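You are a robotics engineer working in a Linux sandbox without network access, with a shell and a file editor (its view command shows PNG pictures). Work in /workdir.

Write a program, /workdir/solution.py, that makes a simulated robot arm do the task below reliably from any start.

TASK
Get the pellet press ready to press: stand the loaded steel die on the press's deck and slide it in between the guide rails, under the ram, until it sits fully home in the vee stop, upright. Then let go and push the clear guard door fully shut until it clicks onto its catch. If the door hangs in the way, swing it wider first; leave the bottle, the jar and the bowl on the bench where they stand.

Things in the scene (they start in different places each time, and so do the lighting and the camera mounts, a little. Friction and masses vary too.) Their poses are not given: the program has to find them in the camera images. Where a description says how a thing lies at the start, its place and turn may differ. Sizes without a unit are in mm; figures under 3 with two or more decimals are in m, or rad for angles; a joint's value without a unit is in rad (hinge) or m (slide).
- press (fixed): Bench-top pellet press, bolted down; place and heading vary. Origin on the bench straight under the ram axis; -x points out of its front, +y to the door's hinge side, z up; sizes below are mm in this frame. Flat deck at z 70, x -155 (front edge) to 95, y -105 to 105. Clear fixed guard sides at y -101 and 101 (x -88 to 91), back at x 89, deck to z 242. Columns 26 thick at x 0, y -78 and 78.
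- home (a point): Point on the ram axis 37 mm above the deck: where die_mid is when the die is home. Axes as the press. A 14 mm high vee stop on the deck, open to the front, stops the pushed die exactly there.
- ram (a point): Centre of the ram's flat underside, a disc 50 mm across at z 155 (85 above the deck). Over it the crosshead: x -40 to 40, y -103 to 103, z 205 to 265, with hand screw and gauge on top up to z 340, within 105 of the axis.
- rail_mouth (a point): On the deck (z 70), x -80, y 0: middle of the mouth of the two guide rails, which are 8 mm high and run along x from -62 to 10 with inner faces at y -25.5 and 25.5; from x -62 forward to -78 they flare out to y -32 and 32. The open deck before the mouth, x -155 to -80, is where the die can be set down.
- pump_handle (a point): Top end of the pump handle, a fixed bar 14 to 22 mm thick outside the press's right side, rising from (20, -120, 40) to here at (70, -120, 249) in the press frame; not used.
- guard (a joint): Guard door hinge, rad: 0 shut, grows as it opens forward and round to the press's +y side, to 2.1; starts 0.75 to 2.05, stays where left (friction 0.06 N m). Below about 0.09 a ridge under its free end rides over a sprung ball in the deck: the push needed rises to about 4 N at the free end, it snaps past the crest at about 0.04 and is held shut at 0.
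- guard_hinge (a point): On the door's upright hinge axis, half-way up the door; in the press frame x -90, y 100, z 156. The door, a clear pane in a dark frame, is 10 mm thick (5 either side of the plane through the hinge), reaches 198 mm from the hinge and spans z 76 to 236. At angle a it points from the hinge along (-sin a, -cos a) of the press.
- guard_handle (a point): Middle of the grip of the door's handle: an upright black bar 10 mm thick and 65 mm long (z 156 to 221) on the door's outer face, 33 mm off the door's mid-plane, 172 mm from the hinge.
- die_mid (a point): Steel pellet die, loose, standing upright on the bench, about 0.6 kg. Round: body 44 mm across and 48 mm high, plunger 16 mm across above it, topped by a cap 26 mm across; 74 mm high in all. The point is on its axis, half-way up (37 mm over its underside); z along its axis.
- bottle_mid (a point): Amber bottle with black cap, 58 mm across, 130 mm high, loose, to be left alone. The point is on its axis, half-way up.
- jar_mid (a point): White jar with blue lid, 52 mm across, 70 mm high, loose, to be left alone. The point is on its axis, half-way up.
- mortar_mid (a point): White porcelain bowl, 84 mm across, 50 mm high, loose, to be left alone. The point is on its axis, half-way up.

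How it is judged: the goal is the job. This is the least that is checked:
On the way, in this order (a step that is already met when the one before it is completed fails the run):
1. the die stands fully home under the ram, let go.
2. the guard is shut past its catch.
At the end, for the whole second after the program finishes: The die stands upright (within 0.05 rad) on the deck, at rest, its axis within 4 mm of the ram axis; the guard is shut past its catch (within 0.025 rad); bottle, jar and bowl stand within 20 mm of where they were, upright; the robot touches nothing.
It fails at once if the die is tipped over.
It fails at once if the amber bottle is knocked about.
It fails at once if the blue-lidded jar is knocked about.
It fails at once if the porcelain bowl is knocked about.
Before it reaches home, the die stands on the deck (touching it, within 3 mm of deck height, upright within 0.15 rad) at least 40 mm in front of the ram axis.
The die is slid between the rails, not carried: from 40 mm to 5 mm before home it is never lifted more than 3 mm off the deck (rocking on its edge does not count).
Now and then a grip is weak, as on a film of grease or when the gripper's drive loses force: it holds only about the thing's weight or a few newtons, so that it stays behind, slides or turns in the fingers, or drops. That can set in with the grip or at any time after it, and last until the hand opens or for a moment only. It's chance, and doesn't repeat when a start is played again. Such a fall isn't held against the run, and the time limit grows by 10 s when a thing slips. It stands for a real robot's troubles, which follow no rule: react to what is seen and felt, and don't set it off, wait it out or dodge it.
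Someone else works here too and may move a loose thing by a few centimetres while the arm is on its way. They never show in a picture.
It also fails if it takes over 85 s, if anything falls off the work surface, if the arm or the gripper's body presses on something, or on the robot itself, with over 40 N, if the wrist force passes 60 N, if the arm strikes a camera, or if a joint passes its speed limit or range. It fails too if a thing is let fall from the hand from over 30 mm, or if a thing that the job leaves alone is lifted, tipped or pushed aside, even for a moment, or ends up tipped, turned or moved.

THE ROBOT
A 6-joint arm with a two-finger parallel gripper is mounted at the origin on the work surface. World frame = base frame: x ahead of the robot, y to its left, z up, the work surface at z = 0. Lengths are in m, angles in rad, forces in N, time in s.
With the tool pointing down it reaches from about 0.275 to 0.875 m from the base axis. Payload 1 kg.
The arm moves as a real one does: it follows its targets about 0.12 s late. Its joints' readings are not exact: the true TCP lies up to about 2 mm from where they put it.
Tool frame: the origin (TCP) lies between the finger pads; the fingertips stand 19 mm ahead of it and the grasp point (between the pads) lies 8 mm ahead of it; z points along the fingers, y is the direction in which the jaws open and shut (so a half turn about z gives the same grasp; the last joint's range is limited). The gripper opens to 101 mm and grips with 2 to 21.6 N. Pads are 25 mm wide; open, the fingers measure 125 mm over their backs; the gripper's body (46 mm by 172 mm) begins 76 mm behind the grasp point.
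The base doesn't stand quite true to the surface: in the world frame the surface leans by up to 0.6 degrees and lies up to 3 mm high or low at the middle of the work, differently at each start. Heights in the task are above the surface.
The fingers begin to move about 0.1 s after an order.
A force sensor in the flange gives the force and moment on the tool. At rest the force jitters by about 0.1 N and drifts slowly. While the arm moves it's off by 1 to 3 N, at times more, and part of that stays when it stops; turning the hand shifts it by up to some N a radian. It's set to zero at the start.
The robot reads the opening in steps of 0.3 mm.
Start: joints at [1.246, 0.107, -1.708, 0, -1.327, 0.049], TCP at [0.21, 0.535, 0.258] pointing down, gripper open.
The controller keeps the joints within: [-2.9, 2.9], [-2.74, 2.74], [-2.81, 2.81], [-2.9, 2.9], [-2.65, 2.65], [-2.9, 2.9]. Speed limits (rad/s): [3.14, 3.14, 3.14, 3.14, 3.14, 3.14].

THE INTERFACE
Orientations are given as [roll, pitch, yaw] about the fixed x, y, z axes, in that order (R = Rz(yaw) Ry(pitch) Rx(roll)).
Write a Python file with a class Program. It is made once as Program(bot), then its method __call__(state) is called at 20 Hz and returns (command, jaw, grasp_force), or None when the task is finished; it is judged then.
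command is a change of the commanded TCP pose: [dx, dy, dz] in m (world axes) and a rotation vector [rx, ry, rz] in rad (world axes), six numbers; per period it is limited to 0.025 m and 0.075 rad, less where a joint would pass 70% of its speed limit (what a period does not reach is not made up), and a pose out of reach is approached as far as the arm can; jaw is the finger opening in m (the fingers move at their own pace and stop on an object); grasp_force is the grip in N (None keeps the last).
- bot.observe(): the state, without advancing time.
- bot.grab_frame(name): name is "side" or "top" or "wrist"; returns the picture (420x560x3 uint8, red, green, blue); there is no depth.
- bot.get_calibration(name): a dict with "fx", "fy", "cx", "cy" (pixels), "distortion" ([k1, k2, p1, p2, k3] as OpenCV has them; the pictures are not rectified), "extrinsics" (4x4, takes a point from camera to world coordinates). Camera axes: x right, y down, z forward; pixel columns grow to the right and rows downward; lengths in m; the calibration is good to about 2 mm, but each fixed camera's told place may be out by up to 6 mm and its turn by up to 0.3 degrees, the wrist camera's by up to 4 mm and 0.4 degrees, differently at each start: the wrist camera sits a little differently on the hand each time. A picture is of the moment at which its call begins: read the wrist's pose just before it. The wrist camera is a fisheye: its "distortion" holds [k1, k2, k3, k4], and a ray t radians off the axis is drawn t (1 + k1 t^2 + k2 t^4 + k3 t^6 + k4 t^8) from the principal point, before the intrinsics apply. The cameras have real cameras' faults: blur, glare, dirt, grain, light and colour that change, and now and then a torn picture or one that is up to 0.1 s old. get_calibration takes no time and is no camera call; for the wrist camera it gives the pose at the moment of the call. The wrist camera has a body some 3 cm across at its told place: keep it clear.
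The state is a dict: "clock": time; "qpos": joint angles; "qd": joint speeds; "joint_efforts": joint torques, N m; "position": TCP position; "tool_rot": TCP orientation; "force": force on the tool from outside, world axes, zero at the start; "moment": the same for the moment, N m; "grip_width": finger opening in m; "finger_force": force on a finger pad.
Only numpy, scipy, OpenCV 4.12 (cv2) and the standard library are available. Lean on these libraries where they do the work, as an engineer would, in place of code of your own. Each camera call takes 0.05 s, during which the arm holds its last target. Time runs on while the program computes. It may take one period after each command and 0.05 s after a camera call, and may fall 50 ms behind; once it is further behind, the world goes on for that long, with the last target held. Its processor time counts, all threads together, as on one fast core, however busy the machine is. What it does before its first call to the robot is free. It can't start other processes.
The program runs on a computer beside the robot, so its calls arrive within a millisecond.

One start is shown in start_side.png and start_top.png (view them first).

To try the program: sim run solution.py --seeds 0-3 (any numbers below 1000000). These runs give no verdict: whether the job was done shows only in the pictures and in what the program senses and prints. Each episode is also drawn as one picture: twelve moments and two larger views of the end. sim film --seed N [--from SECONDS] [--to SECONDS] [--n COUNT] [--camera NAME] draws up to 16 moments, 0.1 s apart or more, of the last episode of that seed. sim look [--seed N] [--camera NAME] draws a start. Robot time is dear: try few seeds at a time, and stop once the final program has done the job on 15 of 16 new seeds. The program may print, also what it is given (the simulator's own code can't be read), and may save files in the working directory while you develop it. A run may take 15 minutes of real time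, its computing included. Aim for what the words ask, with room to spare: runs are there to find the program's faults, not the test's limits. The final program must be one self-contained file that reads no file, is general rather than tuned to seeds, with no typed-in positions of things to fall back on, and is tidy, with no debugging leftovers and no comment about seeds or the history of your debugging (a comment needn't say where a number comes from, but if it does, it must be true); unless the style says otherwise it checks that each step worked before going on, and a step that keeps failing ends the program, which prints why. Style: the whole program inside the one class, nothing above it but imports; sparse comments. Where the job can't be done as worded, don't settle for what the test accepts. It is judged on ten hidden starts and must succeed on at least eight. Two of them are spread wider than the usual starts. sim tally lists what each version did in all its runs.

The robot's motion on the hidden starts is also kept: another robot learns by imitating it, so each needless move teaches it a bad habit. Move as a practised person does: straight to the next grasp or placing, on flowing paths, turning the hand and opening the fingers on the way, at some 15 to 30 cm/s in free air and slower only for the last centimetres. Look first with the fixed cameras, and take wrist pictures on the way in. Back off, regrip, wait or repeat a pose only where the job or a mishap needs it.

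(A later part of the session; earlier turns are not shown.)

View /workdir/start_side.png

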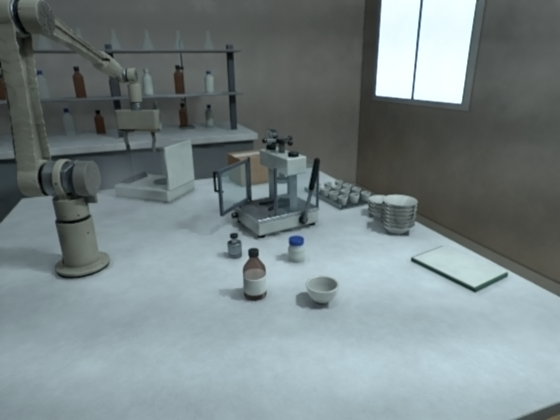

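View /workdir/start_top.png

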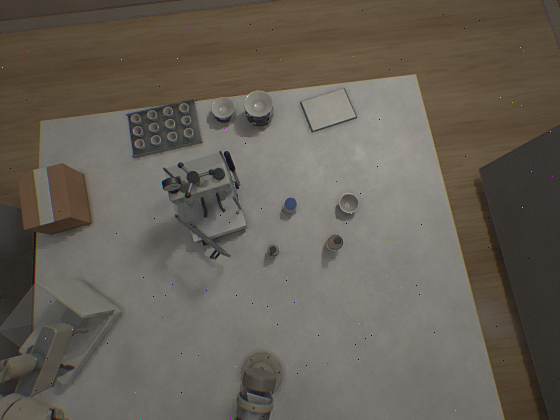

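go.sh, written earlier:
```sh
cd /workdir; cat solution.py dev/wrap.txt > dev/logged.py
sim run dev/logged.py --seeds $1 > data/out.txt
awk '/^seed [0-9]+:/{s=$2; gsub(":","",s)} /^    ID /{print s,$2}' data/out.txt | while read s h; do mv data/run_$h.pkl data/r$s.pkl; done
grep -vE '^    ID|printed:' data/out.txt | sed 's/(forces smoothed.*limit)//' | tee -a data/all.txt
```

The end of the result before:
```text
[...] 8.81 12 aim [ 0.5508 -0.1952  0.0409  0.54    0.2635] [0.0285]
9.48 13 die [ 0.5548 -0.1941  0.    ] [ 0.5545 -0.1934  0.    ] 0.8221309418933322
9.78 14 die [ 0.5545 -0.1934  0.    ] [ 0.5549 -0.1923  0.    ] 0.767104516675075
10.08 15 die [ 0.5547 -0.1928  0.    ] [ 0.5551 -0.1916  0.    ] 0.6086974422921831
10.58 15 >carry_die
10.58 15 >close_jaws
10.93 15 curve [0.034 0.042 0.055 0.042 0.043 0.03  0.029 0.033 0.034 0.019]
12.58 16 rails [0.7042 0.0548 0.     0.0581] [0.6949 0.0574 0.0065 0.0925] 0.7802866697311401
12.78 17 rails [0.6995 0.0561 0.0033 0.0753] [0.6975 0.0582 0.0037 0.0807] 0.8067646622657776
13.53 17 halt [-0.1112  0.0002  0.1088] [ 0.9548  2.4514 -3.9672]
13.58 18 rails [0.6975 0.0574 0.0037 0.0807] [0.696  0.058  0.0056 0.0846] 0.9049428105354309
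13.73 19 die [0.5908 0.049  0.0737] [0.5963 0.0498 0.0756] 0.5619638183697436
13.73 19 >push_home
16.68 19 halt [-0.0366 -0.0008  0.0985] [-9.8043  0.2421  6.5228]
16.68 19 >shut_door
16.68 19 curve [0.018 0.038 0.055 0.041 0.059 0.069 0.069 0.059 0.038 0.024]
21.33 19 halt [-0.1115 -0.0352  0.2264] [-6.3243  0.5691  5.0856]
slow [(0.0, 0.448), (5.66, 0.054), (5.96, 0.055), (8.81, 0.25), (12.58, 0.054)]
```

```bash
cd /workdir && cat -n solution.py | sed -n 1,380p
```

```bash
cd /workdir && cat -n solution.py | sed -n 380,800p; cat dev/wrap.txt; cat dev/go.sh
```

```text
     1	import itertools
     2	from collections import deque
     3	
     4	import cv2
     5	import numpy as np
     6	from scipy import optimize
     7	from scipy.spatial.transform import Rotation
     8	
     9	
    10	class Program:
    11	    """Stands the die on the press deck, pushes it home and shuts the guard.
    12	
    13	    A hand pose is (x, y, z, tilt, azimuth): the TCP, and the fingers leaning from straight down towards
    14	    the azimuth, jaws level and camera on top. The press pose is (x, y, z, yaw). Tables of model points are in mm.
    15	    """
    16	
    17	    TICK = 0.05
    18	    START_JOINTS = (1.246, 0.107, -1.708, 0.0, -1.327, 0.049)
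    19	    LINKS = ((0, 0.0127, 0.2654), (0, 0, 0.4095), (0, 0, 0.5468), (0, -0.0409, 0), (0, 0, 0), (0, 0, 0.2831))
    20	    CAMERA = np.array([0.080, 0.008, -0.127])
    21	    CRUISE, CREEP, ACCELERATION = 0.28, 0.012, 0.7
    22	    UP = np.array([0.0, 0.0, 1.0])
    23	
    24	    RADIUS = {"jar": 0.026, "bottle": 0.029, "bowl": 0.042, "die": 0.022}
    25	    DECK = 0.070
    26	    HINGE = (-0.090, 0.100, 0.0)
    27	    DOOR_CLEAR, DOOR_WIDE = 1.58, 1.75
    28	
    29	    GRIP_FORCE, GRIP_HEIGHT, JAW_OPEN, JAW_PUSH = 21.6, 0.034, 0.066, 0.014
    30	    PUSH_TILT, PUSH_HEIGHT, PUSH_REACH = 0.81, 0.029, 0.037
    31	    DOOR_TILT, DOOR_HEIGHT = 0.45, 0.226
    32	
    33	    class Failed(Exception):
    34	        pass
    35	
    36	    def __init__(self, bot):
    37	        self.bot = bot
    38	        self.joints = np.array(self.START_JOINTS)
    39	        place, turn, _ = self.forward(self.joints)
    40	        self.trail = deque([np.r_[place, 0.0, np.arctan2(turn[1, 0], turn[0, 0])]] * 5, maxlen=5)
    41	        self.path = deque()
    42	        self.forces = deque(maxlen=9)
    43	        self.jaw = 0.1
    44	        self.press = self.door = self.state = None
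    45	        self.door_seen = True
    46	        self.mount_error = np.zeros(3)
    47	        self.things = {}
    48	        self.steps = self.job()
    49	
    50	    def __call__(self, state):
    51	        self.state = state
    52	        self.forces.append(np.array(state["force"]))
    53	        try:
    54	            return next(self.steps, None)
    55	        except self.Failed as reason:
    56	            print(f"Stopped: {reason}")
    57	            return None
    58	
    59	    # The job
    60	
    61	    def job(self):
    62	        self.survey()
    63	        for _ in range(5):
    64	            if self.door < self.DOOR_CLEAR:
    65	                yield from self.widen_door()
    66	            if (yield from self.reach_die()) and (yield from self.carry_die()):
    67	                break
    68	            yield from self.look_again()
    69	            if self.lined_up():
    70	                break
    71	        else:
    72	            raise self.Failed("the die could not be brought onto the deck")
    73	        yield from self.push_home()
    74	        yield from self.shut_door()
    75	
    76	    def widen_door(self):
    77	        self.jaw = 0.0
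    78	        sweep = np.array([self.at_door(a, -1, 0.165) for a in np.linspace(self.door - 0.17, self.DOOR_WIDE, 15)])
    79	        into = self.UP + 0.5 * self.unit((sweep[0] - sweep[1])[:3])
    80	        off = self.at_door(self.DOOR_WIDE - 0.06, -1, 0.165)
    81	        self.plan((self.curve(sweep[0], self.way_out(sweep[0]), into), self.CRUISE),
    82	                  (sweep[:4], 0.12), (sweep[4:], 0.18), ([off], 0.15))
    83	        if (yield from self.follow(lambda: self.jolt() > 15, stop=False)):
    84	            raise self.Failed("the door does not swing")
    85	        self.door, self.door_seen = self.DOOR_WIDE, False
    86	
    87	    def reach_die(self):
    88	        """Go for the die, correcting the aim from wrist pictures on the way in."""
    89	        self.jaw = self.JAW_OPEN
    90	        grasp = self.aim_at_die()
    91	        sightings, next_look = [], 0.0
    92	        while self.moving():
    93	            gap = np.linalg.norm(self.state["position"] - grasp[:3])
    94	            if gap < 0.045 and not sightings or gap < 0.09 and self.jolt() > 10:
    95	                self.halt()
    96	                return False
    97	            if not (0.022 < gap < 0.135 and self.state["clock"] > next_look):
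    98	                yield self.command(self.advance())
    99	                continue
   100	            next_look = self.state["clock"] + 0.27
   101	            seen = self.find_die((yield from self.snap()))
   102	            if seen is not None and np.linalg.norm(seen - self.things["die"]) > 0.014:
   103	                yield self.command(self.advance())
   104	                seen = self.find_die((yield from self.snap()))  # a second picture rules out a stale one
   105	            if seen is None:
   106	                continue
   107	            if np.linalg.norm(seen - self.things["die"]) > 0.014:
   108	                self.things["die"], sightings = seen, [seen]
   109	                grasp = self.aim_at_die(grasp)
   110	            else:
   111	                sightings.append(seen)
   112	                shift = np.median(sightings[-3:], axis=0) - self.things["die"]
   113	                self.things = {name: place + shift for name, place in self.things.items()}  # the top camera's error
   114	                grasp = self.moved(grasp, shift)
   115	                self.nudge(shift)
   116	        return True
   117	
   118	    def carry_die(self):
   119	        """Grip the die and stand it before the rails; False if it is not left standing there."""
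   120	        start = self.trail[-1]
   121	        lead = 0.008 * np.sin(start[3])
   122	        camera_lead = self.axes(np.r_[start[:4], 0.0])[0] @ self.CAMERA - lead
   123	        spot = (min(-0.108, -0.078 - camera_lead), 0.0, 0.0)  # keeps the camera off the crosshead
   124	        goal = self.at_press(spot[0] - lead, 0.0, self.DECK + start[2] - self.things["die"][2], start[3])
   125	        if not (yield from self.lift_die(start, goal)):
   126	            return False
   127	        looks, fits = [0.07, 0.035], [self.press]
   128	        while self.moving():
   129	            away = self.state["position"] - goal[:3]
   130	            if not self.holding() or not self.firm() and np.linalg.norm(away) > 0.06:
   131	                yield from self.after_slip()
   132	                return False
   133	            if np.linalg.norm(away[:2]) < 0.012 and self.jolt(self.UP) > (3 if away[2] < 0.007 else 8):
   134	                break
   135	            if looks and np.linalg.norm(away) < looks[0]:
   136	                looks.pop(0)
   137	                before = self.placed(self.press, spot)
   138	                fits.append(self.fit_rails((yield from self.snap())))
   139	                self.press = np.median(fits, axis=0)
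   140	                shift = (self.placed(self.press, spot) - before) * (1, 1, 0)
   141	                goal = self.moved(goal, shift)
   142	                self.nudge(shift)
   143	            else:
   144	                yield self.command(self.advance())
   145	        else:
   146	            raise self.Failed("the die did not meet the deck")
   147	        self.halt()
   148	        self.things["die"] = self.standing(self.state["position"] + lead * self.heading())
   149	        self.jaw = self.JAW_OPEN
   150	        self.press = self.fit_rails((yield from self.snap()))
   151	        yield from self.wait(0.4, lambda: self.state["grip_width"] > 0.046)
   152	        seen = self.find_die((yield from self.snap()), 0.021)
   153	        if seen is None:
   154	            return False
   155	        self.things["die"] = seen
   156	        return self.lined_up()
   157	
   158	    def lift_die(self, start, goal):
   159	        """Grip and start on the way to the goal; grip anew if the die's weight does not come along."""
   160	        lifted, over = self.moved(start, 0.02 * self.UP), self.moved(goal, 0.022 * self.UP)
   161	        for _ in range(3):
   162	            empty = self.forces[-1][2]
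   163	            yield from self.close_jaws()
   164	            if not self.holding() or self.door < self.DOOR_CLEAR:
   165	                return False
   166	            if self.firm():
   167	                way = self.curve(over, self.UP, self.UP - 0.6 * self.heading(), lifted, loaded=True)
   168	                self.plan(([lifted], 0.09), (way[:-8], 0.24), (way[-8:], 0.15),
   169	                          ([self.moved(goal, 0.007 * self.UP)], 0.06), ([self.moved(goal, -0.02 * self.UP)], 0.018))
   170	                yield from self.follow(until=lambda: self.state["position"][2] > start[2] + 0.003)
   171	                if empty - self.forces[-1][2] > 3.5 and self.firm():
   172	                    return True
   173	                self.halt()
   174	                self.plan(([start], 0.05))
   175	                yield from self.follow(lambda: self.jolt(self.UP) > 12)
   176	            yield from self.open_jaws()
   177	            self.plan(([start], 0.05))
   178	            yield from self.follow(stop=False)
   179	        return False
   180	
   181	    def after_slip(self):
   182	        """Stop; if the die still hangs in the fingers, by its body or its cap, stand it on the nearest free place."""
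   183	        self.things["die"] = self.standing(self.state["position"])
   184	        self.halt(back=False)
   185	        dropped = lambda: self.state["grip_width"] < 0.012
   186	        if not self.holding():
   187	            yield from self.wait(0.25)
   188	        if dropped():
   189	            return
   190	        pose = self.trail[-1]
   191	        places = self.standing(self.grid(pose[:3], 0.18, 0.012))
   192	        poses = np.c_[places + 0.042 * self.UP, np.tile(pose[3:], (len(places), 1))]
   193	        free = self.clearance(poses, jaw=self.JAW_OPEN) > 0.01
   194	        free &= np.ptp(self.standing(places[:, None] + self.ring(0.028, 0, 8))[..., 2], axis=1) == 0
   195	        free &= (places[:, 2] < self.DECK / 2) | (self.in_press(places)[:, 0] < -0.1)
   196	        for name in ("jar", "bottle", "bowl"):
   197	            free &= np.linalg.norm(places - self.things[name], axis=1) > self.RADIUS[name] + 0.05
   198	        low = poses[(np.linalg.norm((places - pose[:3])[:, :2], axis=1) + ~free).argmin()]
   199	        over = self.moved(low, (0.012 if self.holding() else 0.035) * self.UP)
   200	        self.plan((self.curve(over, (over - pose)[:3], self.UP, loaded=True), 0.15),
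   201	                  ([self.moved(low, -0.01 * self.UP)], 0.03))
   202	        yield from self.follow(lambda: self.jolt(self.UP) > 7 or dropped())
   203	        self.things["die"] = self.standing(self.state["position"])
   204	
   205	    def look_again(self):
   206	        """Draw back to where the wrist camera overlooks the place the die was last known at."""
   207	        yield from self.open_jaws()
   208	        pose, die = self.trail[-1], self.things["die"]
   209	        view = np.r_[die + 0.15 * self.UP, pose[3:]]
   210	        if die[2] > self.DECK / 2:
   211	            view[4] = self.press[3]
   212	        view[:3] -= 0.04 * self.axes(view)[:, 2]
   213	        while self.clearance(view[None])[0] < 0.005 and view[2] < 0.4:
   214	            view = self.moved(view, 0.01 * (self.UP - self.heading()))
   215	        self.plan((self.curve(view, self.way_out(view), -self.UP), 0.2))
   216	        yield from self.follow()
   217	        for _ in range(3):
   218	            seen = self.find_die((yield from self.snap()), 0.14)
   219	            if seen is not None:
   220	                self.things["die"] = seen
   221	                return
   222	        raise self.Failed("the die is not to be seen standing anywhere near")
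   223	
   224	    def lined_up(self):
   225	        x, y, z = self.in_press(self.things["die"])
   226	        return z > self.DECK / 2 and -0.145 < x < -0.088 and abs(y) < 0.012
   227	
   228	    def push_home(self):
   229	        """Push the die along the rails in the notch between the nearly shut fingertips until it stops."""
   230	        z, tilt = self.DECK + self.PUSH_HEIGHT, self.PUSH_TILT
   231	        x, y, _ = self.in_press(self.things["die"])
   232	        behind = self.at_press(x - self.PUSH_REACH - 0.009, y, z, (self.trail[-1][3] + tilt) / 2)
   233	        self.plan(([behind], 0.13))
   234	        yield from self.follow(until=lambda: np.linalg.norm(self.state["position"] - behind[:3]) < 0.018)
   235	        self.jaw = self.JAW_PUSH
   236	        yield from self.wait(0.6, lambda: self.state["grip_width"] < 0.05)
   237	        rest = np.median(self.forces, axis=0)
   238	        pushing = lambda die_x: self.at_press(die_x - self.PUSH_REACH, 0.0, z, tilt)
   239	        short = lambda: -self.PUSH_REACH - self.in_press(self.state["position"])[0]
   240	        stopped = lambda: (rest - self.forces[-1]) @ self.heading() > (10 if short() < 0.006 else 18)
   241	        self.plan(([behind, self.moved(behind, 0.012 * self.heading())], 0.05), ([pushing(-0.06), pushing(-0.005)], 0.09),
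   242	                  ([pushing(0.014)], self.CREEP))
   243	        for _ in range(3):
   244	            if (yield from self.follow(stopped)) and short() < 0.012:
   245	                self.press[:3] -= short() * self.heading()
   246	                return
   247	            self.plan(([pushing(-short() - 0.015)], 0.05), ([pushing(0.014)], 2 * self.CREEP))
   248	            yield from self.wait(0.3)
   249	        raise self.Failed(f"the die was not felt to stop at home ({short() * 1e3:.0f} mm short)")
   250	
   251	    def shut_door(self):
   252	        """Reach over the door and sweep it round until it stands firm beyond its catch."""
   253	        radius = 0.135
   254	        clear = self.at_press(-0.125, 0.0, 0.15, self.PUSH_TILT - 0.1)
   255	        sweep = np.array([self.at_door(a, 1, radius) for a in np.linspace(self.door + 0.22, 0.11, 30)])
   256	        out = self.UP + self.unit((clear - self.trail[-1])[:3])
   257	        into = self.UP + 0.5 * self.unit((sweep[0] - sweep[1])[:3])
   258	        shut = self.at_door(0.0, 1, radius)
   259	        last_bit = [([self.moved(shut, past * self.heading())], speed) for past, speed in ((-0.003, 0.04), (0.016, self.CREEP))]
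   260	        self.plan(([clear], 0.18), (self.curve(sweep[0], out, into, clear), self.CRUISE),
   261	                  (sweep[:4], 0.12), (sweep[4:], 0.18), *last_bit)
   262	        yield from self.wait(0.4)
   263	        self.jaw = 0.0
   264	        short = lambda: (shut[:3] - self.state["position"]) @ self.heading()
   265	        near = lambda: np.linalg.norm(shut[:3] - self.state["position"]) < 0.035
   266	        if (yield from self.follow(lambda: self.jolt() > 20, near)):
   267	            raise self.Failed("something is in the way of shutting the door")
   268	        rest = np.median(self.forces, axis=0)
   269	        stopped = lambda: (rest - self.forces[-1]) @ self.heading() > (7 if short() < 0.0035 else 24)
   270	        for _ in range(3):
   271	            latched = (yield from self.follow(stopped)) and short() < 0.005
   272	            self.plan(([self.moved(self.trail[-1], 0.01 * latched * self.UP - 0.03 * self.heading())], 0.15))
   273	            yield from self.follow()
   274	            if latched:
   275	                return
   276	            self.plan(*last_bit)
   277	        raise self.Failed("the door was not felt to shut past its catch")
   278	
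   279	    def close_jaws(self):
   280	        self.jaw = 0.0
   281	        yield self.command(self.advance())
   282	        if not self.door_seen:
   283	            self.door = self.find_door(self.fixed_view("top", 1), self.aligned(self.fixed_view("side", 1)))
   284	            self.door_seen = True
   285	        yield from self.wait(0.6, self.firm)
   286	
   287	    def open_jaws(self):
   288	        self.jaw = self.JAW_OPEN
   289	        yield from self.wait(0.8, lambda: self.state["grip_width"] > 0.052)
   290	
   291	    def holding(self):
   292	        return 0.040 < self.state["grip_width"] < 0.048
   293	
   294	    def firm(self):
   295	        return self.state["finger_force"] > 0.92 * self.GRIP_FORCE
   296	
   297	    def jolt(self, direction=None):
   298	        """Recent change of the wrist force, whose offset drifts as the arm moves."""
   299	        change = self.forces[-1] - np.median(list(self.forces)[:4], axis=0)
   300	        return np.linalg.norm(change) if direction is None else change @ direction
   301	
   302	    # Frames
   303	
   304	    @staticmethod
   305	    def unit(vector):
   306	        return vector / (np.linalg.norm(vector) + 1e-9)
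   307	
   308	    @staticmethod
   309	    def moved(pose, shift):
   310	        return pose + np.r_[shift, 0.0, 0.0]
   311	
   312	    @staticmethod
   313	    def axes(poses):
   314	        tilt, azimuth = poses[..., 3], poses[..., 4]
   315	        angles = np.stack([np.full_like(tilt, np.pi), -tilt, azimuth], -1)
   316	        return Rotation.from_euler("xyz", angles.reshape(-1, 3)).as_matrix().reshape(*tilt.shape, 3, 3)
   317	
   318	    @staticmethod
   319	    def placed(frame, points):
   320	        x, y, z, yaw = frame
   321	        c, s = np.cos(yaw), np.sin(yaw)
   322	        return np.asarray(points) @ np.array([[c, s, 0], [-s, c, 0], [0, 0, 1]]) + (x, y, z)
   323	
   324	    @staticmethod
   325	    def ring(radius, z, count=16):
   326	        a = np.arange(count) * 2 * np.pi / count
   327	        return np.c_[radius * np.cos(a), radius * np.sin(a), np.full(count, z)]
   328	
   329	    def heading(self):
   330	        return np.array([np.cos(self.press[3]), np.sin(self.press[3]), 0.0])
   331	
   332	    def in_press(self, points):
   333	        return self.placed((0, 0, 0, -self.press[3]), points - self.press[:3])
   334	
   335	    def standing(self, points):
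   336	        """The points, dropped onto the deck or the bench."""
   337	        x, y, _ = np.moveaxis(self.in_press(points), -1, 0)
   338	        level = self.press[2] + self.DECK * ((abs(x + 0.03) < 0.125) & (abs(y) < 0.105))
   339	        return points * (1, 1, 0) + np.multiply.outer(level, self.UP)
   340	
   341	    def at_press(self, x, y, z, tilt):
   342	        return np.r_[self.placed(self.press, (x, y, z)), tilt, self.press[3]]
   343	
   344	    def on_door(self, angle, points):
   345	        """World place of points given as (out of the door's outer face, along it from the hinge, up)."""
   346	        return self.placed(self.press, self.placed((*self.HINGE, -angle), np.multiply(points, (-1, -1, 1))))
   347	
   348	    def at_door(self, angle, side, radius):
   349	        """Pose in which the shut fingers touch the door's outer (+1) or inner (-1) face."""
   350	        standoff = 0.005 + 0.017 * abs(np.cos(angle)) + 0.008 * abs(np.sin(angle))
   351	        return np.r_[self.on_door(angle, (side * standoff, radius, self.DOOR_HEIGHT)), self.DOOR_TILT, self.press[3]]
   352	
   353	    # Arm control
   354	
   355	    def forward(self, joints):
   356	        """TCP place, TCP orientation and Jacobian."""
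   357	        spins = np.array([(0, 0, 1), (0, 1, 0), (0, -1, 0), (0, 0, 1), (0, -1, 0), (0, 0, 1)])
   358	        place, turn, origins, axes = np.zeros(3), np.eye(3), [], []
   359	        for spin, step, link in zip(spins, Rotation.from_rotvec(spins * joints[:, None]).as_matrix(), self.LINKS):
   360	            origins.append(place)
   361	            axes.append(turn @ spin)
   362	            turn = turn @ step
   363	            place = place + turn @ link
   364	        return place, turn * (-1, -1, 1), np.hstack([np.cross(axes, place - np.array(origins)), axes]).T
   365	
   366	    def command(self, pose):
   367	        """One period's step towards the pose, within the arm's speed limits.
   368	
   369	        The wrist is nearly straight under the ram. A weak spring and damper on joint 4 trade a little of the
   370	        hand's orientation for not spinning the forearm there.
   371	        """
   372	        place, turn, jacobian = self.forward(self.joints)
   373	        wanted, joints = self.axes(pose), self.joints
   374	        weight, fourth = np.array([30, 30, 30, 2.5, 1, 2.5]), np.eye(6)[3]
   375	        for _ in range(3):
   376	            p, r, j = self.forward(joints)
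   377	            error = np.r_[pose[:3] - p, Rotation.from_matrix(wanted @ r.T).as_rotvec()]
   378	            rows = np.vstack([j * weight[:, None], 0.05 * fourth, 0.15 * fourth])
   379	            sides = np.r_[error * weight, -0.05 * joints[3], 0.15 * (self.joints[3] - joints[3])]
   380	            joints = joints + np.linalg.lstsq(rows, sides, rcond=None)[0]
```

```text
   380	            joints = joints + np.linalg.lstsq(rows, sides, rcond=None)[0]
   381	        change = joints - self.joints
   382	        twist = jacobian @ change
   383	        load = max(1, abs(change).max() / 0.1, np.linalg.norm(twist[:3]) / 0.024, np.linalg.norm(twist[3:]) / 0.072)
   384	        self.joints = self.joints + change / load
   385	        p, r, _ = self.forward(self.joints)
   386	        return np.r_[p - place, Rotation.from_matrix(r @ turn.T).as_rotvec()], self.jaw, self.GRIP_FORCE
   387	
   388	    def plan(self, *legs):
   389	        """Replace the path by legs of (poses, top speed), timed to one pose a period."""
   390	        corners = np.vstack([self.trail[-1], *[poses for poses, _ in legs]])
   391	        limits = np.concatenate([np.full(len(poses), speed) for poses, speed in legs])
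   392	        steps = np.diff(corners, axis=0)
   393	        lengths = np.maximum(np.linalg.norm(steps[:, :3], axis=1), 0.25 * np.linalg.norm(steps[:, 3:], axis=1))
   394	        marks = np.r_[0, np.cumsum(lengths + 1e-6)]
   395	        s = np.linspace(0, marks[-1], int(marks[-1] / 0.001) + 2)
   396	        squared = limits[np.searchsorted(marks[1:-1], s)] ** 2
   397	        squared[0] = min(squared[0], (np.linalg.norm((self.trail[-1] - self.trail[-2])[:3]) / self.TICK + 0.03) ** 2)
   398	        squared[-1] = min(squared[-1], 0.04 ** 2)
   399	        gain = 2 * self.ACCELERATION * s
   400	        squared = np.minimum.accumulate(squared - gain) + gain
   401	        squared = np.minimum.accumulate((squared + gain)[::-1])[::-1] - gain
   402	        times = np.r_[0, np.cumsum(np.diff(s) / np.sqrt((squared[1:] + squared[:-1]) / 2))]
   403	        along = np.interp(np.arange(self.TICK, times[-1] + self.TICK, self.TICK), times, s)
   404	        self.path = deque(np.transpose([np.interp(along, marks, column) for column in corners.T]))
   405	
   406	    def advance(self):
   407	        """Next pose of the path; the running mean rounds off corners and changes of plan."""
   408	        self.trail.append(self.path.popleft() if self.path else self.trail[-1])
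   409	        return np.mean(self.trail, axis=0)
   410	
   411	    def moving(self):
   412	        return bool(self.path) or not np.array_equal(self.trail[0], self.trail[-1])
   413	
   414	    def follow(self, alarm=lambda: False, until=lambda: False, stop=True):
   415	        """Run the path; True if it was cut short by the alarm."""
   416	        while (self.moving() if stop else self.path) and not until():
   417	            if alarm():
   418	                self.halt()
   419	                return True
   420	            yield self.command(self.advance())
   421	        return False
   422	
   423	    def wait(self, seconds, until=lambda: False):
   424	        for _ in range(round(seconds / self.TICK)):
   425	            if until():
   426	                return
   427	            yield self.command(self.advance())
   428	
   429	    def halt(self, back=True):
   430	        """Drop the path. The target runs ahead of the arm, so on contact it is taken back to where the arm is."""
   431	        pose = np.mean(self.trail, axis=0)
   432	        if back:
   433	            pose[:3] = self.state["position"]
   434	        self.path.clear()
   435	        self.trail.extend([pose] * self.trail.maxlen)
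   436	
   437	    def nudge(self, shift):
   438	        poses = list(self.path) or [self.trail[-1]]
   439	        ramp = min(len(poses), 4)
   440	        self.path = deque(self.moved(pose, shift * min(1, (i + 1) / ramp)) for i, pose in enumerate(poses))
   441	
   442	    def snap(self):
   443	        """Wrist picture on the move: the period it takes is made up half before and half after."""
   444	        yield self.command((self.advance() + self.advance()) / 2)
   445	        return self.wrist_view()
   446	
   447	    # Planning
   448	
   449	    def clearance(self, poses, loaded=False, jaw=None):
   450	        """For each pose, how far the hand is from its surroundings, or the elbow from its limits."""
   451	        half = 22 if loaded else 500 * (jaw or self.jaw)
   452	        balls = [(x, s * (half + 6), z, 7) for s in (-1, 1) for x, z in ((-6, 12), (6, 12), (-6, -10), (6, -10), (0, -35))]
   453	        balls += [(0, s * (half + 25), -60, 14) for s in (-1, 1)]
   454	        balls += [(x, y, -74, 7) for x in (-17, 17) for y in (-80, -55, -28, 0, 28, 55, 80)]
   455	        balls += [(x, y, z, 7) for x in (-17, 17) for y in (-80, 80) for z in (-105, -135)]
   456	        balls += [(*self.CAMERA * 1e3, 24), (0, 0, -130, 35), (0, 0, -200, 45), (0, 0, -283, 65)]
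   457	        balls = np.array(balls) / 1e3
   458	        axes = self.axes(poses)
   459	        points = poses[..., None, :3] + balls[:, :3] @ np.swapaxes(axes, -1, -2)
   460	        radii = balls[:, 3]
   461	        if loaded:
   462	            foot = self.ring(0.017, -self.GRIP_HEIGHT, 6)
   463	            points = np.concatenate([points, poses[..., None, :3] + foot], -2)
   464	            radii = np.r_[radii, np.full(len(foot), 0.008)]
   465	
   466	        # Upright prisms with rounded corners: centre, yaw, half sizes, corner radius, height.
   467	        parts = [(-30, 0, 125, 105, 70), (-170, 66, 14, 10, 48), (1, -101, 94, 5, 242), (1, 101, 94, 5, 242),
   468	                 (25, 0, 70, 105, 340), (-52, 30, 10, 10, 320), (42, -120, 40, 12, 255)]
   469	        prisms = [(self.placed(self.press, (x, y, 0)), self.press[3], a, b, 0, top)
   470	                  for x, y, a, b, top in np.array(parts) / 1e3]
   471	        prisms += [(self.on_door(self.door, (0, 0.099, 0)), self.press[3] - self.door, 0.005, 0.099, 0, 0.236),
   472	                   (self.on_door(self.door, (0.02, 0.172, 0)), self.press[3] - self.door, 0.018, 0.005, 0, 0.221)]
   473	        prisms += [(self.things[name], 0, 0, 0, radius, top) for name, radius, top in (
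   474	            ("jar", 0.027, 0.07), ("bowl", 0.042, 0.05), ("bottle", 0.029, 0.1), ("bottle", 0.02, 0.13))]
   475	        x, y, z = np.moveaxis(points, -1, 0).astype(np.float32)
   476	        nearest = np.full_like(x, 1.0)
   477	        for centre, yaw, *sizes in prisms:
   478	            cx, cy, c, s, a, b, radius, top = np.float32([*centre[:2], np.cos(yaw), np.sin(yaw), *sizes])
   479	            u, v = abs((x - cx) * c + (y - cy) * s) - a, abs((y - cy) * c - (x - cx) * s) - b
   480	            side = np.sqrt(np.maximum(u, 0) ** 2 + np.maximum(v, 0) ** 2) + np.minimum(np.maximum(u, v), 0) - radius
   481	            nearest = np.minimum(nearest, np.maximum(side, z - top))
   482	        wrist = poses[..., :3] - self.LINKS[-1][2] * axes[..., 2]
   483	        stretch = np.linalg.norm(wrist - self.LINKS[0], axis=-1)
   484	        return np.minimum((nearest - radii).min(-1), np.minimum(stretch - 0.235, 0.92 - stretch))
   485	
   486	    def way_out(self, goal):
   487	        """Direction in which to leave the present pose for a far goal."""
   488	        pose = self.trail[-1]
   489	        if np.linalg.norm((pose - self.trail[0])[:3]) > 0.015:
   490	            return (pose - self.trail[0])[:3]
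   491	        if pose[2] < 0.2:
   492	            return -self.axes(pose)[:, 2]
   493	        return (goal - pose)[:3] * (1, 1, 0)
   494	
   495	    def curve(self, goal, out, into, start=None, loaded=False):
   496	        """The shortest of a family of Bezier curves that keeps clear of everything."""
   497	        start = self.trail[-1] if start is None else start
   498	        span = np.linalg.norm((goal - start)[:3])
   499	        handles = []
   500	        for lead, tail, lift, front in itertools.product((0.2, 0.45), (0.12, 0.22, 0.35), (0, 0.03, 0.06, 0.1, 0.15), (0, 0.06, 0.13)):
   501	            detour = lift * self.UP - front * self.heading()
   502	            handles.append([start[:3], start[:3] + lead * span * self.unit(out) + detour,
   503	                            goal[:3] + tail * span * self.unit(into) + detour, goal[:3]])
   504	        u = np.linspace(0, 1, 43)[1:, None]
   505	        places = np.hstack([(1 - u) ** 3, 3 * u * (1 - u) ** 2, 3 * u ** 2 * (1 - u), u ** 3]) @ np.array(handles)
   506	        turned = np.minimum(u / 0.85, 1)
   507	        angles = start[3:] + (goal - start)[3:] * turned ** 2 * (3 - 2 * turned)
   508	        curves = np.concatenate([places, np.broadcast_to(angles, (len(places), *angles.shape))], -1)
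   509	        room = self.clearance(curves[:, 1::2], loaded)
   510	        cost = np.linalg.norm(np.diff(places, axis=1), axis=-1).sum(1) + 600 * (np.maximum(0.028 - room, 0) ** 2).sum(1)
   511	        return curves[cost.argmin()]
   512	
   513	    def aim_at_die(self, earlier=None):
   514	        """Choose a grasp with room around the hand, turned no more than need be, and plan the way to it."""
   515	        die = self.things["die"]
   516	        bearing = np.arctan2(die[1], die[0])
   517	        natural = (0.54, (bearing + self.press[3]) / 2) if earlier is None else earlier[3:]
   518	        poses = np.array([[*die, tilt, bearing + turn] for tilt in (0.2, 0.29, 0.38, 0.46, 0.54, 0.62)
   519	                          for turn in np.arange(-2.2, 2.21, 0.1)])
   520	        fingers = self.axes(poses)[:, :, 2]
   521	        poses[:, :3] += self.GRIP_HEIGHT * self.UP - 0.008 * fingers
   522	        approach = np.repeat(poses[:, None], 4, axis=1)
   523	        approach[:, 1:3, :3] -= fingers[:, None] * np.array([[0.025], [0.055]])
   524	        approach[:, 3, 2] += 0.03
   525	        room = self.clearance(approach).min(1)
   526	        cost = 5000 * np.maximum(0.028 - room, 0) ** 2 + (poses[:, 3:] - natural) ** 2 @ (4, 0.3)
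   527	        best = cost.argmin()
   528	        if room[best] < 0:
   529	            raise self.Failed("there is no room to grasp the die")
   530	        grasp, standoff = poses[best], approach[best, 2]
   531	        way = self.curve(standoff, self.way_out(standoff), -fingers[best])
   532	        close = np.linalg.norm((way - grasp)[:, :3], axis=1) < 0.13
   533	        self.plan((way[~close], self.CRUISE), (way[close], 0.17), ([grasp], 0.09))
   534	        return grasp
   535	
   536	    # Pictures
   537	
   538	    @staticmethod
   539	    def develop(image, calibration):
   540	        """Layers in log intensity, which the lighting changes little."""
   541	        around = np.array([[1, 1, 1], [1, 0, 1], [1, 1, 1]], np.uint8)
   542	        image = np.clip(image, cv2.erode(image, around), cv2.dilate(image, around))  # drops dead pixels
   543	        red, green, blue = cv2.split(cv2.GaussianBlur(cv2.log(image.astype(np.float32) + 8), (0, 0), 0.6))
   544	        grey = (red + green + blue) / 3
   545	        dark = cv2.morphologyEx(grey, cv2.MORPH_BLACKHAT, np.ones((15, 15), np.uint8))
   546	        return {"cal": calibration, "eye": np.asarray(calibration["extrinsics"])[:3, 3], "grey": grey,
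   547	                "dark": cv2.GaussianBlur(np.minimum(dark, 0.9), (0, 0), 0.7),
   548	                "blue": blue - (red + green) / 2, "amber": red - (green + blue) / 2}
   549	
   550	    def fixed_view(self, name, count):
   551	        image = np.sort([self.bot.grab_frame(name) for _ in range(count)], axis=0)[count // 2]
   552	        return self.develop(image, self.bot.get_calibration(name))
   553	
   554	    def wrist_view(self):
   555	        calibration = self.bot.get_calibration("wrist")
   556	        view = self.develop(self.bot.grab_frame("wrist"), calibration)
   557	        view["eye"] = view["eye"] + np.asarray(calibration["extrinsics"])[:3, :3] @ self.mount_error
   558	        return view
   559	
   560	    @staticmethod
   561	    def project(view, points):
   562	        cal = view["cal"]
   563	        k = cal["distortion"]
   564	        x, y, z = np.moveaxis((points - view["eye"]) @ np.asarray(cal["extrinsics"])[:3, :3], -1, 0)
   565	        if len(k) == 4:
   566	            r = np.hypot(x, y) + 1e-9
   567	            t = np.arctan2(r, z)
   568	            scale = t * np.polyval([*k[::-1], 1], t * t) / r
   569	        else:
   570	            scale = np.polyval([k[4], k[1], k[0], 1], np.minimum((x * x + y * y) / (z * z), 1.5)) / z
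   571	        return cal["fx"] * x * scale + cal["cx"], cal["fy"] * y * scale + cal["cy"]
   572	
   573	    def sample(self, view, layer, points):
   574	        u, v = self.project(view, points)
   575	        maps = [np.float32(c.reshape(-1, u.shape[-1])) for c in (u, v)]
   576	        return cv2.remap(view[layer], *maps, cv2.INTER_LINEAR, borderMode=cv2.BORDER_REPLICATE).reshape(u.shape)
   577	
   578	    @staticmethod
   579	    def grid(centre, reach, step):
   580	        ticks = np.arange(-reach, reach + step / 2, step)
   581	        return centre + np.stack(np.meshgrid(ticks, ticks, [0.0]), -1).reshape(-1, 3)
   582	
   583	    @staticmethod
   584	    def climb(score, start, steps):
   585	        """Local maximum of the score over the coordinates whose step is not zero."""
   586	        axes = np.diag(steps)[np.flatnonzero(steps)]
   587	        n = len(axes)
   588	        options = {"initial_simplex": np.vstack([np.zeros(n), np.eye(n)]), "xatol": 0.05, "fatol": 1, "maxfev": 100}
   589	        result = optimize.minimize(lambda u: -score(start + u @ axes), np.zeros(n), method="Nelder-Mead", options=options)
   590	        return start + result.x @ axes, -result.fun
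   591	
   592	    # Fixed cameras
   593	
   594	    def survey(self):
   595	        self.fit_fingers(self.wrist_view())
   596	        top, side = self.fixed_view("top", 3), self.fixed_view("side", 3)
   597	        self.press = self.find_press(top)
   598	        side = self.aligned(side)
   599	        self.door = self.find_door(top, side)
   600	        self.things = self.find_things(top, side)
   601	
   602	    def press_marks(self):
   603	        """Points on the press's black parts, and light points beside them."""
   604	        line = np.linspace
   605	        dark = [line((-60, s * 30.5, 76), (-25, s * 30.5, 76), 4) for s in (-1, 1)]
   606	        dark += [[(-74, -35, 76), (-74, 35, 76), (-52, 30, 308), (52, 30, 308), (0, -60, 308), (20, -120, 40),
   607	                  (-172, 66, 35), (0, 58, 333), (0, 82, 333)], line((50, -120, 165), (68, -120, 240), 5),
   608	                 self.ring(10, 312, 4), self.ring(10, 275, 4) + (0, -78, 0)]
   609	        light = [line((-75, y, 70), (-35, y, 70), 3) for y in (-54, -9, 9, 54)]
   610	        light += [[(x, y, 265) for x in (-28, 28) for y in (-25, -55)], [(-110, -30, 70), (-110, 10, 70)],
   611	                  line((50, -145, 165), (68, -145, 240), 3)]
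   612	        return np.vstack(dark) / 1e3, np.vstack(light) / 1e3
   613	
   614	    def find_press(self, top):
   615	        dark, light = self.press_marks()
   616	        marks = np.vstack([dark, light])
   617	        weights = np.float32([1 / len(dark)] * len(dark) + [-0.8 / len(light)] * len(light))
   618	        step, rim = 0.005, 45
   619	        xs, ys = np.arange(0.1, 1.15, step), np.arange(-0.7, 0.7, step)
< truncated lines 241-246 >
...np.round(self.placed((0, 0, 0, yaw), marks)[:, :2] / step).astype(int) + rim
   626	            score = sum(w * plans[z][i:i - 2 * rim, j:j - 2 * rim] for w, z, (i, j) in zip(weights, levels, shifts))
   627	            i, j = np.unravel_index(score.argmax(), score.shape)
   628	            peaks.append((score[i, j], xs[i + rim], ys[j + rim], 0.0, yaw))
   629	        pose, score = self.climb(lambda pose: self.sample(top, "dark", self.placed(pose, marks)) @ weights,
   630	                                 np.array(max(peaks)[1:]), [0.004, 0.004, 0, 0.03])
   631	        if score < 0.2:
   632	            raise self.Failed("the press was not found")
   633	        return pose
   634	
   635	    def aligned(self, view):
   636	        """The view, shifted so that it shows the press where it is known to be."""
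   637	        marks, cal = self.placed(self.press, self.press_marks()[0]), view["cal"]
   638	        shifted = lambda centre: dict(view, cal=dict(cal, cx=centre[0], cy=centre[1]))
   639	        centre, _ = self.climb(lambda c: self.sample(shifted(c), "dark", marks).mean(), np.r_[cal["cx"], cal["cy"]], [2, 2])
   640	        return shifted(centre)
   641	
   642	    def find_door(self, top, side):
   643	        line = np.linspace
   644	        bars = np.vstack([line((0, 50, 231), (0, 193, 231), 12), line((0, 50, 81), (0, 193, 81), 12),
   645	                          line((0, 193, 90), (0, 193, 222), 10), line((33, 172, 160), (33, 172, 217), 6)]) / 1e3
   646	        angles = np.arange(0.3, 2.15, 0.01)
   647	        points = np.array([self.on_door(a, bars) for a in angles])
   648	        score = self.sample(top, "dark", points) + 0.6 * self.sample(side, "dark", points)
   649	        return angles[score.mean(1).argmax()]
   650	
   651	    def contrast(self, view, layer, places, more, less, full):
   652	        """Mean excess of a layer at one set of offsets over another, from -1 to 1, for each place."""
   653	        high, low = [self.sample(view, layer, places[:, None] + np.divide(offsets, 1e3)) for offsets in (more, less)]
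   654	        return np.clip((high - low) / full, -1, 1).mean(1)
   655	
   656	    def likeness_above(self, view, name, places):
   657	        ring = self.ring
   658	        tests = {
   659	            "jar": [(1.0, "blue", ring(17, 70), ring(34, 70), 0.3)],
   660	            "bottle": [(0.7, "amber", ring(22, 98), ring(40, 98), 0.15), (0.3, "grey", ring(20, 130), ring(7, 130), 0.3)],
   661	            "bowl": [(0.6, "grey", ring(39, 50), ring(32, 50), 0.08), (0.4, "grey", ring(39, 50), ring(46, 50), 0.08)],
   662	            "die": [(0.5, "grey", ring(18, 72), ring(8, 72), 0.35), (0.5, "grey", ring(32, 60), ring(5, 72), 0.7)]}
   663	        return sum(w * self.contrast(view, layer, places, *test) for w, layer, *test in tests[name])
   664	
   665	    def likeness_aside(self, view, name, places):
   666	        across = np.asarray(view["cal"]["extrinsics"])[:3, 0]
   667	        pairs = lambda r, *heights: [s * r * across + (0, 0, z) for z in heights for s in (-1, 1)]
   668	        tests = {
   669	            "jar": [(1.0, "blue", pairs(14, 60, 68), pairs(36, 60, 68), 0.3)],
   670	            "bottle": [(1.0, "amber", pairs(12, 85, 95), pairs(40, 85, 95), 0.2)],
   671	            "bowl": [],
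   672	            "die": [(0.6, "grey", pairs(22, 68, 72), pairs(4, 68, 72), 0.6),
   673	                    (0.4, "grey", pairs(32, 15, 35), pairs(13, 15, 35), 0.3)]}
   674	        return sum(w * self.contrast(view, layer, places, *test) for w, layer, *test in tests[name])
   675	
   676	    def find_things(self, top, side):
   677	        """Search the bench within reach, where the picture is not blank and the press does not hide it."""
   678	        busy = cv2.blur(abs(top["grey"] - cv2.blur(top["grey"], (7, 7))), (25, 25))
   679	        press = [(x, y, z) for y in (-0.135, 0.115) for x, z in ((-0.195, 0.03), (0.12, 0), (0.12, 0.25), (0, 0.34))]
   680	        door = list(itertools.product((-0.02, 0.045), (0, 0.21), (0.07, 0.24)))
   681	        for part in (self.placed(self.press, press), self.on_door(self.door, door)):
   682	            cv2.fillConvexPoly(busy, cv2.convexHull(np.int32(np.transpose(self.project(top, part)))), 0)
   683	        places = np.stack(np.meshgrid(np.arange(0.15, 0.9, 0.004), np.arange(-0.65, 0.45, 0.004), [0.0]), -1)[:, :, 0]
   684	        busy = self.sample(dict(top, busy=busy), "busy", places + 0.06 * self.UP) * (np.linalg.norm(places, axis=-1) < 0.88)
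   685	        places = places[busy > np.quantile(busy, 0.75)]
   686	        things = {}
   687	        for name, radius in self.RADIUS.items():
   688	            score = self.likeness_above(top, name, places) + 0.6 * self.likeness_aside(side, name, places)
   689	            if score.max() < 0.3:
   690	                raise self.Failed(f"the {name} was not found")
   691	            things[name] = places[score.argmax()]
   692	            places = places[np.linalg.norm(places - things[name], axis=1) > radius + 0.028]
   693	        return things
   694	
   695	    # Wrist camera
   696	
   697	    def outline(self, view, frame, points, normals, heights):
   698	        """Silhouette of dark upright faces: the top edge, or the bottom one of a face turned to the camera."""
   699	        eye = self.placed((0, 0, 0, -frame[3]), view["eye"] - frame[:3])
   700	        return points - np.outer(heights * (((eye - points) * normals).sum(1) > 0), self.UP)
   701	
   702	    def edge_fit(self, view, layer, points, normals, width):
   703	        outer, inner = self.sample(view, layer, np.array([points + width * normals, points - width * normals]))
   704	        return np.tanh((outer - inner) / 0.25).mean(-1)
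   705	
   706	    def fit_fingers(self, view):
   707	        """Find how far the wrist camera sits from its told place, from the outline of the open fingers."""
   708	        edges = [((-10, 0, 17), (10, 0, 17), (0, -1, 0), 6), ((-11.5, 0, -6), (-11.5, 0, 15), (-0.6, -0.8, 0), 6),
   709	                 ((12, 7.7, -7), (12, 7.7, 17), (0.6, 0.8, 0), 6), ((12, 4, 18.7), (12, 7, 18.7), (1, 0, 0), 3),
   710	                 ((-11.5, 1, -8.3), (-11.5, 3, -8.3), (-1, 0, 0), 3)]
   711	        points, normals = [], []
   712	        for (a, b, normal, count), side in itertools.product(edges, (1, -1)):
   713	            points += list((np.linspace(a, b, count) / 1e3 + (0, self.state["grip_width"] / 2, 0)) * (1, side, 1))
   714	            normals += [np.multiply(normal, (1, side, 1))] * count
   715	        turn = Rotation.from_euler("xyz", self.state["tool_rot"])
   716	        points, normals = turn.apply(points) + self.state["position"], turn.apply(normals)
   717	        shifts = self.grid(np.zeros(3), 0.007, 0.001)
   718	        shift = shifts[self.edge_fit(view, "grey", points + shifts[:, None], normals, 0.0015).argmax()]
   719	        for width in (0.0012, 0.0006):
   720	            shift, score = self.climb(lambda s: self.edge_fit(view, "grey", points + s, normals, width), shift, [0.001] * 3)
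   721	        if score > 0.15 and np.linalg.norm(shift) < 0.009:
   722	            self.mount_error = -shift @ np.asarray(view["cal"]["extrinsics"])[:3, :3]
   723	
   724	    def die_fit(self, view, places, width):
   725	        """How clearly the rims of the die's cap, shoulder and foot show as circles about each place."""
   726	        circles = ((0.013, 0.074), (0.022, 0.048), (0.022, 0.001))
   727	        rims = np.vstack([self.ring(radius + w, z, 24) for radius, z in circles for w in (width, -width)])
   728	        grey = self.sample(view, "grey", places[..., None, :] + rims).reshape(*places.shape[:-1], 3, 2, 24)
   729	        across = np.tanh((grey[..., 0, :] - grey[..., 1, :]) / 0.15)
   730	        along = np.tanh(abs(grey - np.roll(grey, 1, -1)) / 0.3).mean(-2)
   731	        darker = np.array([[0.6], [0.0], [0.0]])  # the cap is black, but the steel may shine
   732	        visible = np.ones((3, 24))
   733	        visible[2] = self.ring(1, 0, 24) @ (view["eye"] - places.reshape(-1, 3).mean(0)) > 0.022
   734	        score = darker * across + (1 - darker) * abs(across) - 0.6 * along
   735	        return (score * visible).sum((-1, -2)) / visible.sum()
   736	
   737	    def find_die(self, view, reach=0.06):
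   738	        """Place of the standing die near where it was last known; None if it is not seen."""
   739	        places = self.standing(self.grid(self.things["die"], reach, 0.003))
   740	        for name in ("jar", "bottle", "bowl"):
   741	            places = places[np.linalg.norm(places - self.things[name], axis=1) > self.RADIUS[name] + 0.01]
   742	        place = places[self.die_fit(view, places, 0.002).argmax()]
   743	        place, score = self.climb(lambda p: self.die_fit(view, p, 0.001), place, [0.0015, 0.0015, 0])
   744	        self.score = score
   745	        expected = np.linalg.norm(place - self.things["die"]) < 0.005
   746	        return place if score > (0.25 if expected else 0.35) else None
   747	
   748	    def fit_rails(self, view):
   749	        """The press pose, refined on the outline of the rails, the vee stop and the brass ball of the catch."""
   750	        edges = [((-58, 25.5), (-4, 25.5), 78, 8), ((-4, 35.5), (-56, 35.5), 78, 8), ((-77, 31.6), (-64, 26.3), 78, 4),
   751	                 ((-60, 35.5), (-73, 40.8), 78, 4), ((-74.8, 40), (-77.5, 33.4), 78, 4),
   752	                 ((36, 12), (12, 36), 84, 8), ((9, 22), (27, 4), 84, 4), ((9, 36.3), (3.5, 30.8), 84, 2)]
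   753	        points, normals = [], []
   754	        for (a, b, z, count), side in itertools.product(edges, (1, -1)):
   755	            points += list(np.linspace((*a, z), (*b, z), count) * (1, side, 1) / 1e3)
   756	            normals += [self.unit(np.array([b[1] - a[1], (a[0] - b[0]) * side, 0]))] * count
   757	        points, normals = np.array(points), np.array(normals)
   758	        points = self.outline(view, self.press, points, normals, points[:, 2] - self.DECK)
   759	        turned = self.placed((0, 0, 0, self.press[3]), normals)
   760	        spokes = self.ring(1, 0, 12)
   761	        ball = (-0.095, -0.0825, 0.073) + 0.0053 * spokes
   762	
   763	        def fit(pose, width, shifts=0.0):
   764	            rails = self.edge_fit(view, "grey", self.placed(pose, points) + shifts, turned, width)
   765	            brass = self.edge_fit(view, "amber", self.placed(pose, ball) + shifts, -self.placed((0, 0, 0, pose[3]), spokes), width)
   766	            return rails + 0.3 * brass
   767	
   768	        shifts = self.grid(np.zeros(3), 0.018, 0.003)
   769	        start = self.press + np.r_[shifts[fit(self.press, 0.003, shifts[:, None]).argmax()], 0]
   770	        shifts, peaks = self.grid(np.zeros(3), 0.006, 0.0015), []
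   771	        for z, turn in itertools.product((-0.002, 0.003, 0.008), (-0.04, -0.02, 0, 0.02, 0.04)):
   772	            pose = np.r_[start[:2], z, start[3] + turn]
   773	            scores = fit(pose, 0.0012, shifts[:, None])
   774	            peaks.append((scores.max(), *(pose + np.r_[shifts[scores.argmax()], 0])))
   775	        pose, score = self.climb(lambda p: fit(p, 0.0007), np.array(max(peaks)[1:]), [0.001, 0.001, 0.003, 0.01])
   776	        self.score = score
   777	        return pose if score > 0.28 else self.press


import pickle, hashlib, time
Base = Program
class Spy:
    def __init__(s, bot, frames): s.b, s.f = bot, frames
    def __getattr__(s, n): return getattr(s.b, n)
    def grab_frame(s, n):
        st, cal = s.b.observe(), s.b.get_calibration(n)
        im = s.b.grab_frame(n); s.f.append((n, st, cal, im)); return im
class Program(Base):
    def __init__(s, bot):
        s.frames, s.log, s.ev, s.phase = [], [], [], ''
        np.set_printoptions(precision=4, suppress=True, linewidth=200)
        super().__init__(Spy(bot, s.frames))
    def note(s, *a):
        s.ev.append((s.state['clock'], len(s.frames) - 1, *a))
    def __call__(s, st):
        t = time.process_time()
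        try: c = super().__call__(st)
        except Exception:
            import traceback; print(traceback.format_exc()); c = None
        if INJ and len(INJ) > 3 and eval(INJ[3]) and getattr(s, 't_inj', None) is not None: s.inj_done = True
        if INJ and c is not None and s.phase in ('carry_die', 'close_jaws') and s.jaw == 0 and not getattr(s, 'inj_done', False):
            if getattr(s, 't_inj', None) is None and eval(INJ[0]): s.t_inj = st['clock']; s.note('INJECT', s.in_press(st['position']))
            if getattr(s, 't_inj', None) is not None and st['clock'] < s.t_inj + INJ[2]: c = (c[0], c[1], INJ[1])
        elif getattr(s, 't_inj', None) is not None and c is not None:
            if s.jaw > 0: s.inj_done = True
            if not getattr(s, 'inj_done', False) and st['clock'] < s.t_inj + INJ[2]: c = (c[0], c[1], INJ[1])
        s.log.append((st, s.forward(s.joints)[0], s.phase, s.jaw, time.process_time() - t))
        if c is None:
            h = hashlib.md5(np.asarray(s.bot.get_calibration('top')['extrinsics']).tobytes()).hexdigest()[:6]
            s.bot.grab_frame('wrist')
            pickle.dump((s.log, s.frames, s.ev), open('/workdir/data/run_%s.pkl' % h, 'wb')); print('ID', h)
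        return c
    def survey(s):
        super().survey(); s.note('survey', s.mount_error, s.press.copy(), round(s.door, 2), {k: v[:2] for k, v in s.things.items()})
    def find_die(s, view, *a, **k):
        g = s.things['die'].copy(); r = super().find_die(view, *a, **k); s.note('die', g, r, getattr(s,'score',0)); return r
    def fit_rails(s, view, *a):
        g = s.press.copy(); r = super().fit_rails(view, *a); s.note('rails', g, r.copy(), getattr(s,'score',0)); return r
    def find_door(s, *a):
        r = super().find_door(*a); s.note('door', round(r, 2)); return r
    def aim_at_die(s, *a):
        r = super().aim_at_die(*a); s.note('aim', r, s.clearance(r[None])); return r
    def curve(s, *a, **k):
        r = super().curve(*a, **k); s.note('curve', s.clearance(r, k.get('loaded',False))[2::4].round(3)); return r
    def halt(s, *a, **k):
        s.note('halt', s.in_press(s.state['position']), s.forces[-1]); super().halt(*a, **k)
def _ph(n):
    def f(s, *a, **k):
        old, s.phase = s.phase, n; s.note('>' + n)
        r = yield from getattr(Base, n)(s, *a, **k); s.phase = old
        return r
    setattr(Program, n, f)
for _n in ('widen_door', 'reach_die', 'grip_die', 'carry_die', 'look_again', 'push_home', 'shut_door', 'after_slip', 'close_jaws', 'set_down', 'let_go'):
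    if hasattr(Base, _n): _ph(_n)
cd /workdir; cat solution.py dev/wrap.txt > dev/logged.py; echo "INJ = ${2:-None}" >> dev/logged.py
sim run dev/logged.py --seeds $1 > data/out.txt
awk '/^seed [0-9]+:/{s=$2; gsub(":","",s)} /^    ID /{print s,$2}' data/out.txt | while read s h; do mv data/run_$h.pkl data/r$s.pkl; done
grep -vE '^    ID|printed:' data/out.txt | sed 's/(forces smoothed.*limit)//' | tee -a data/all.txt
```

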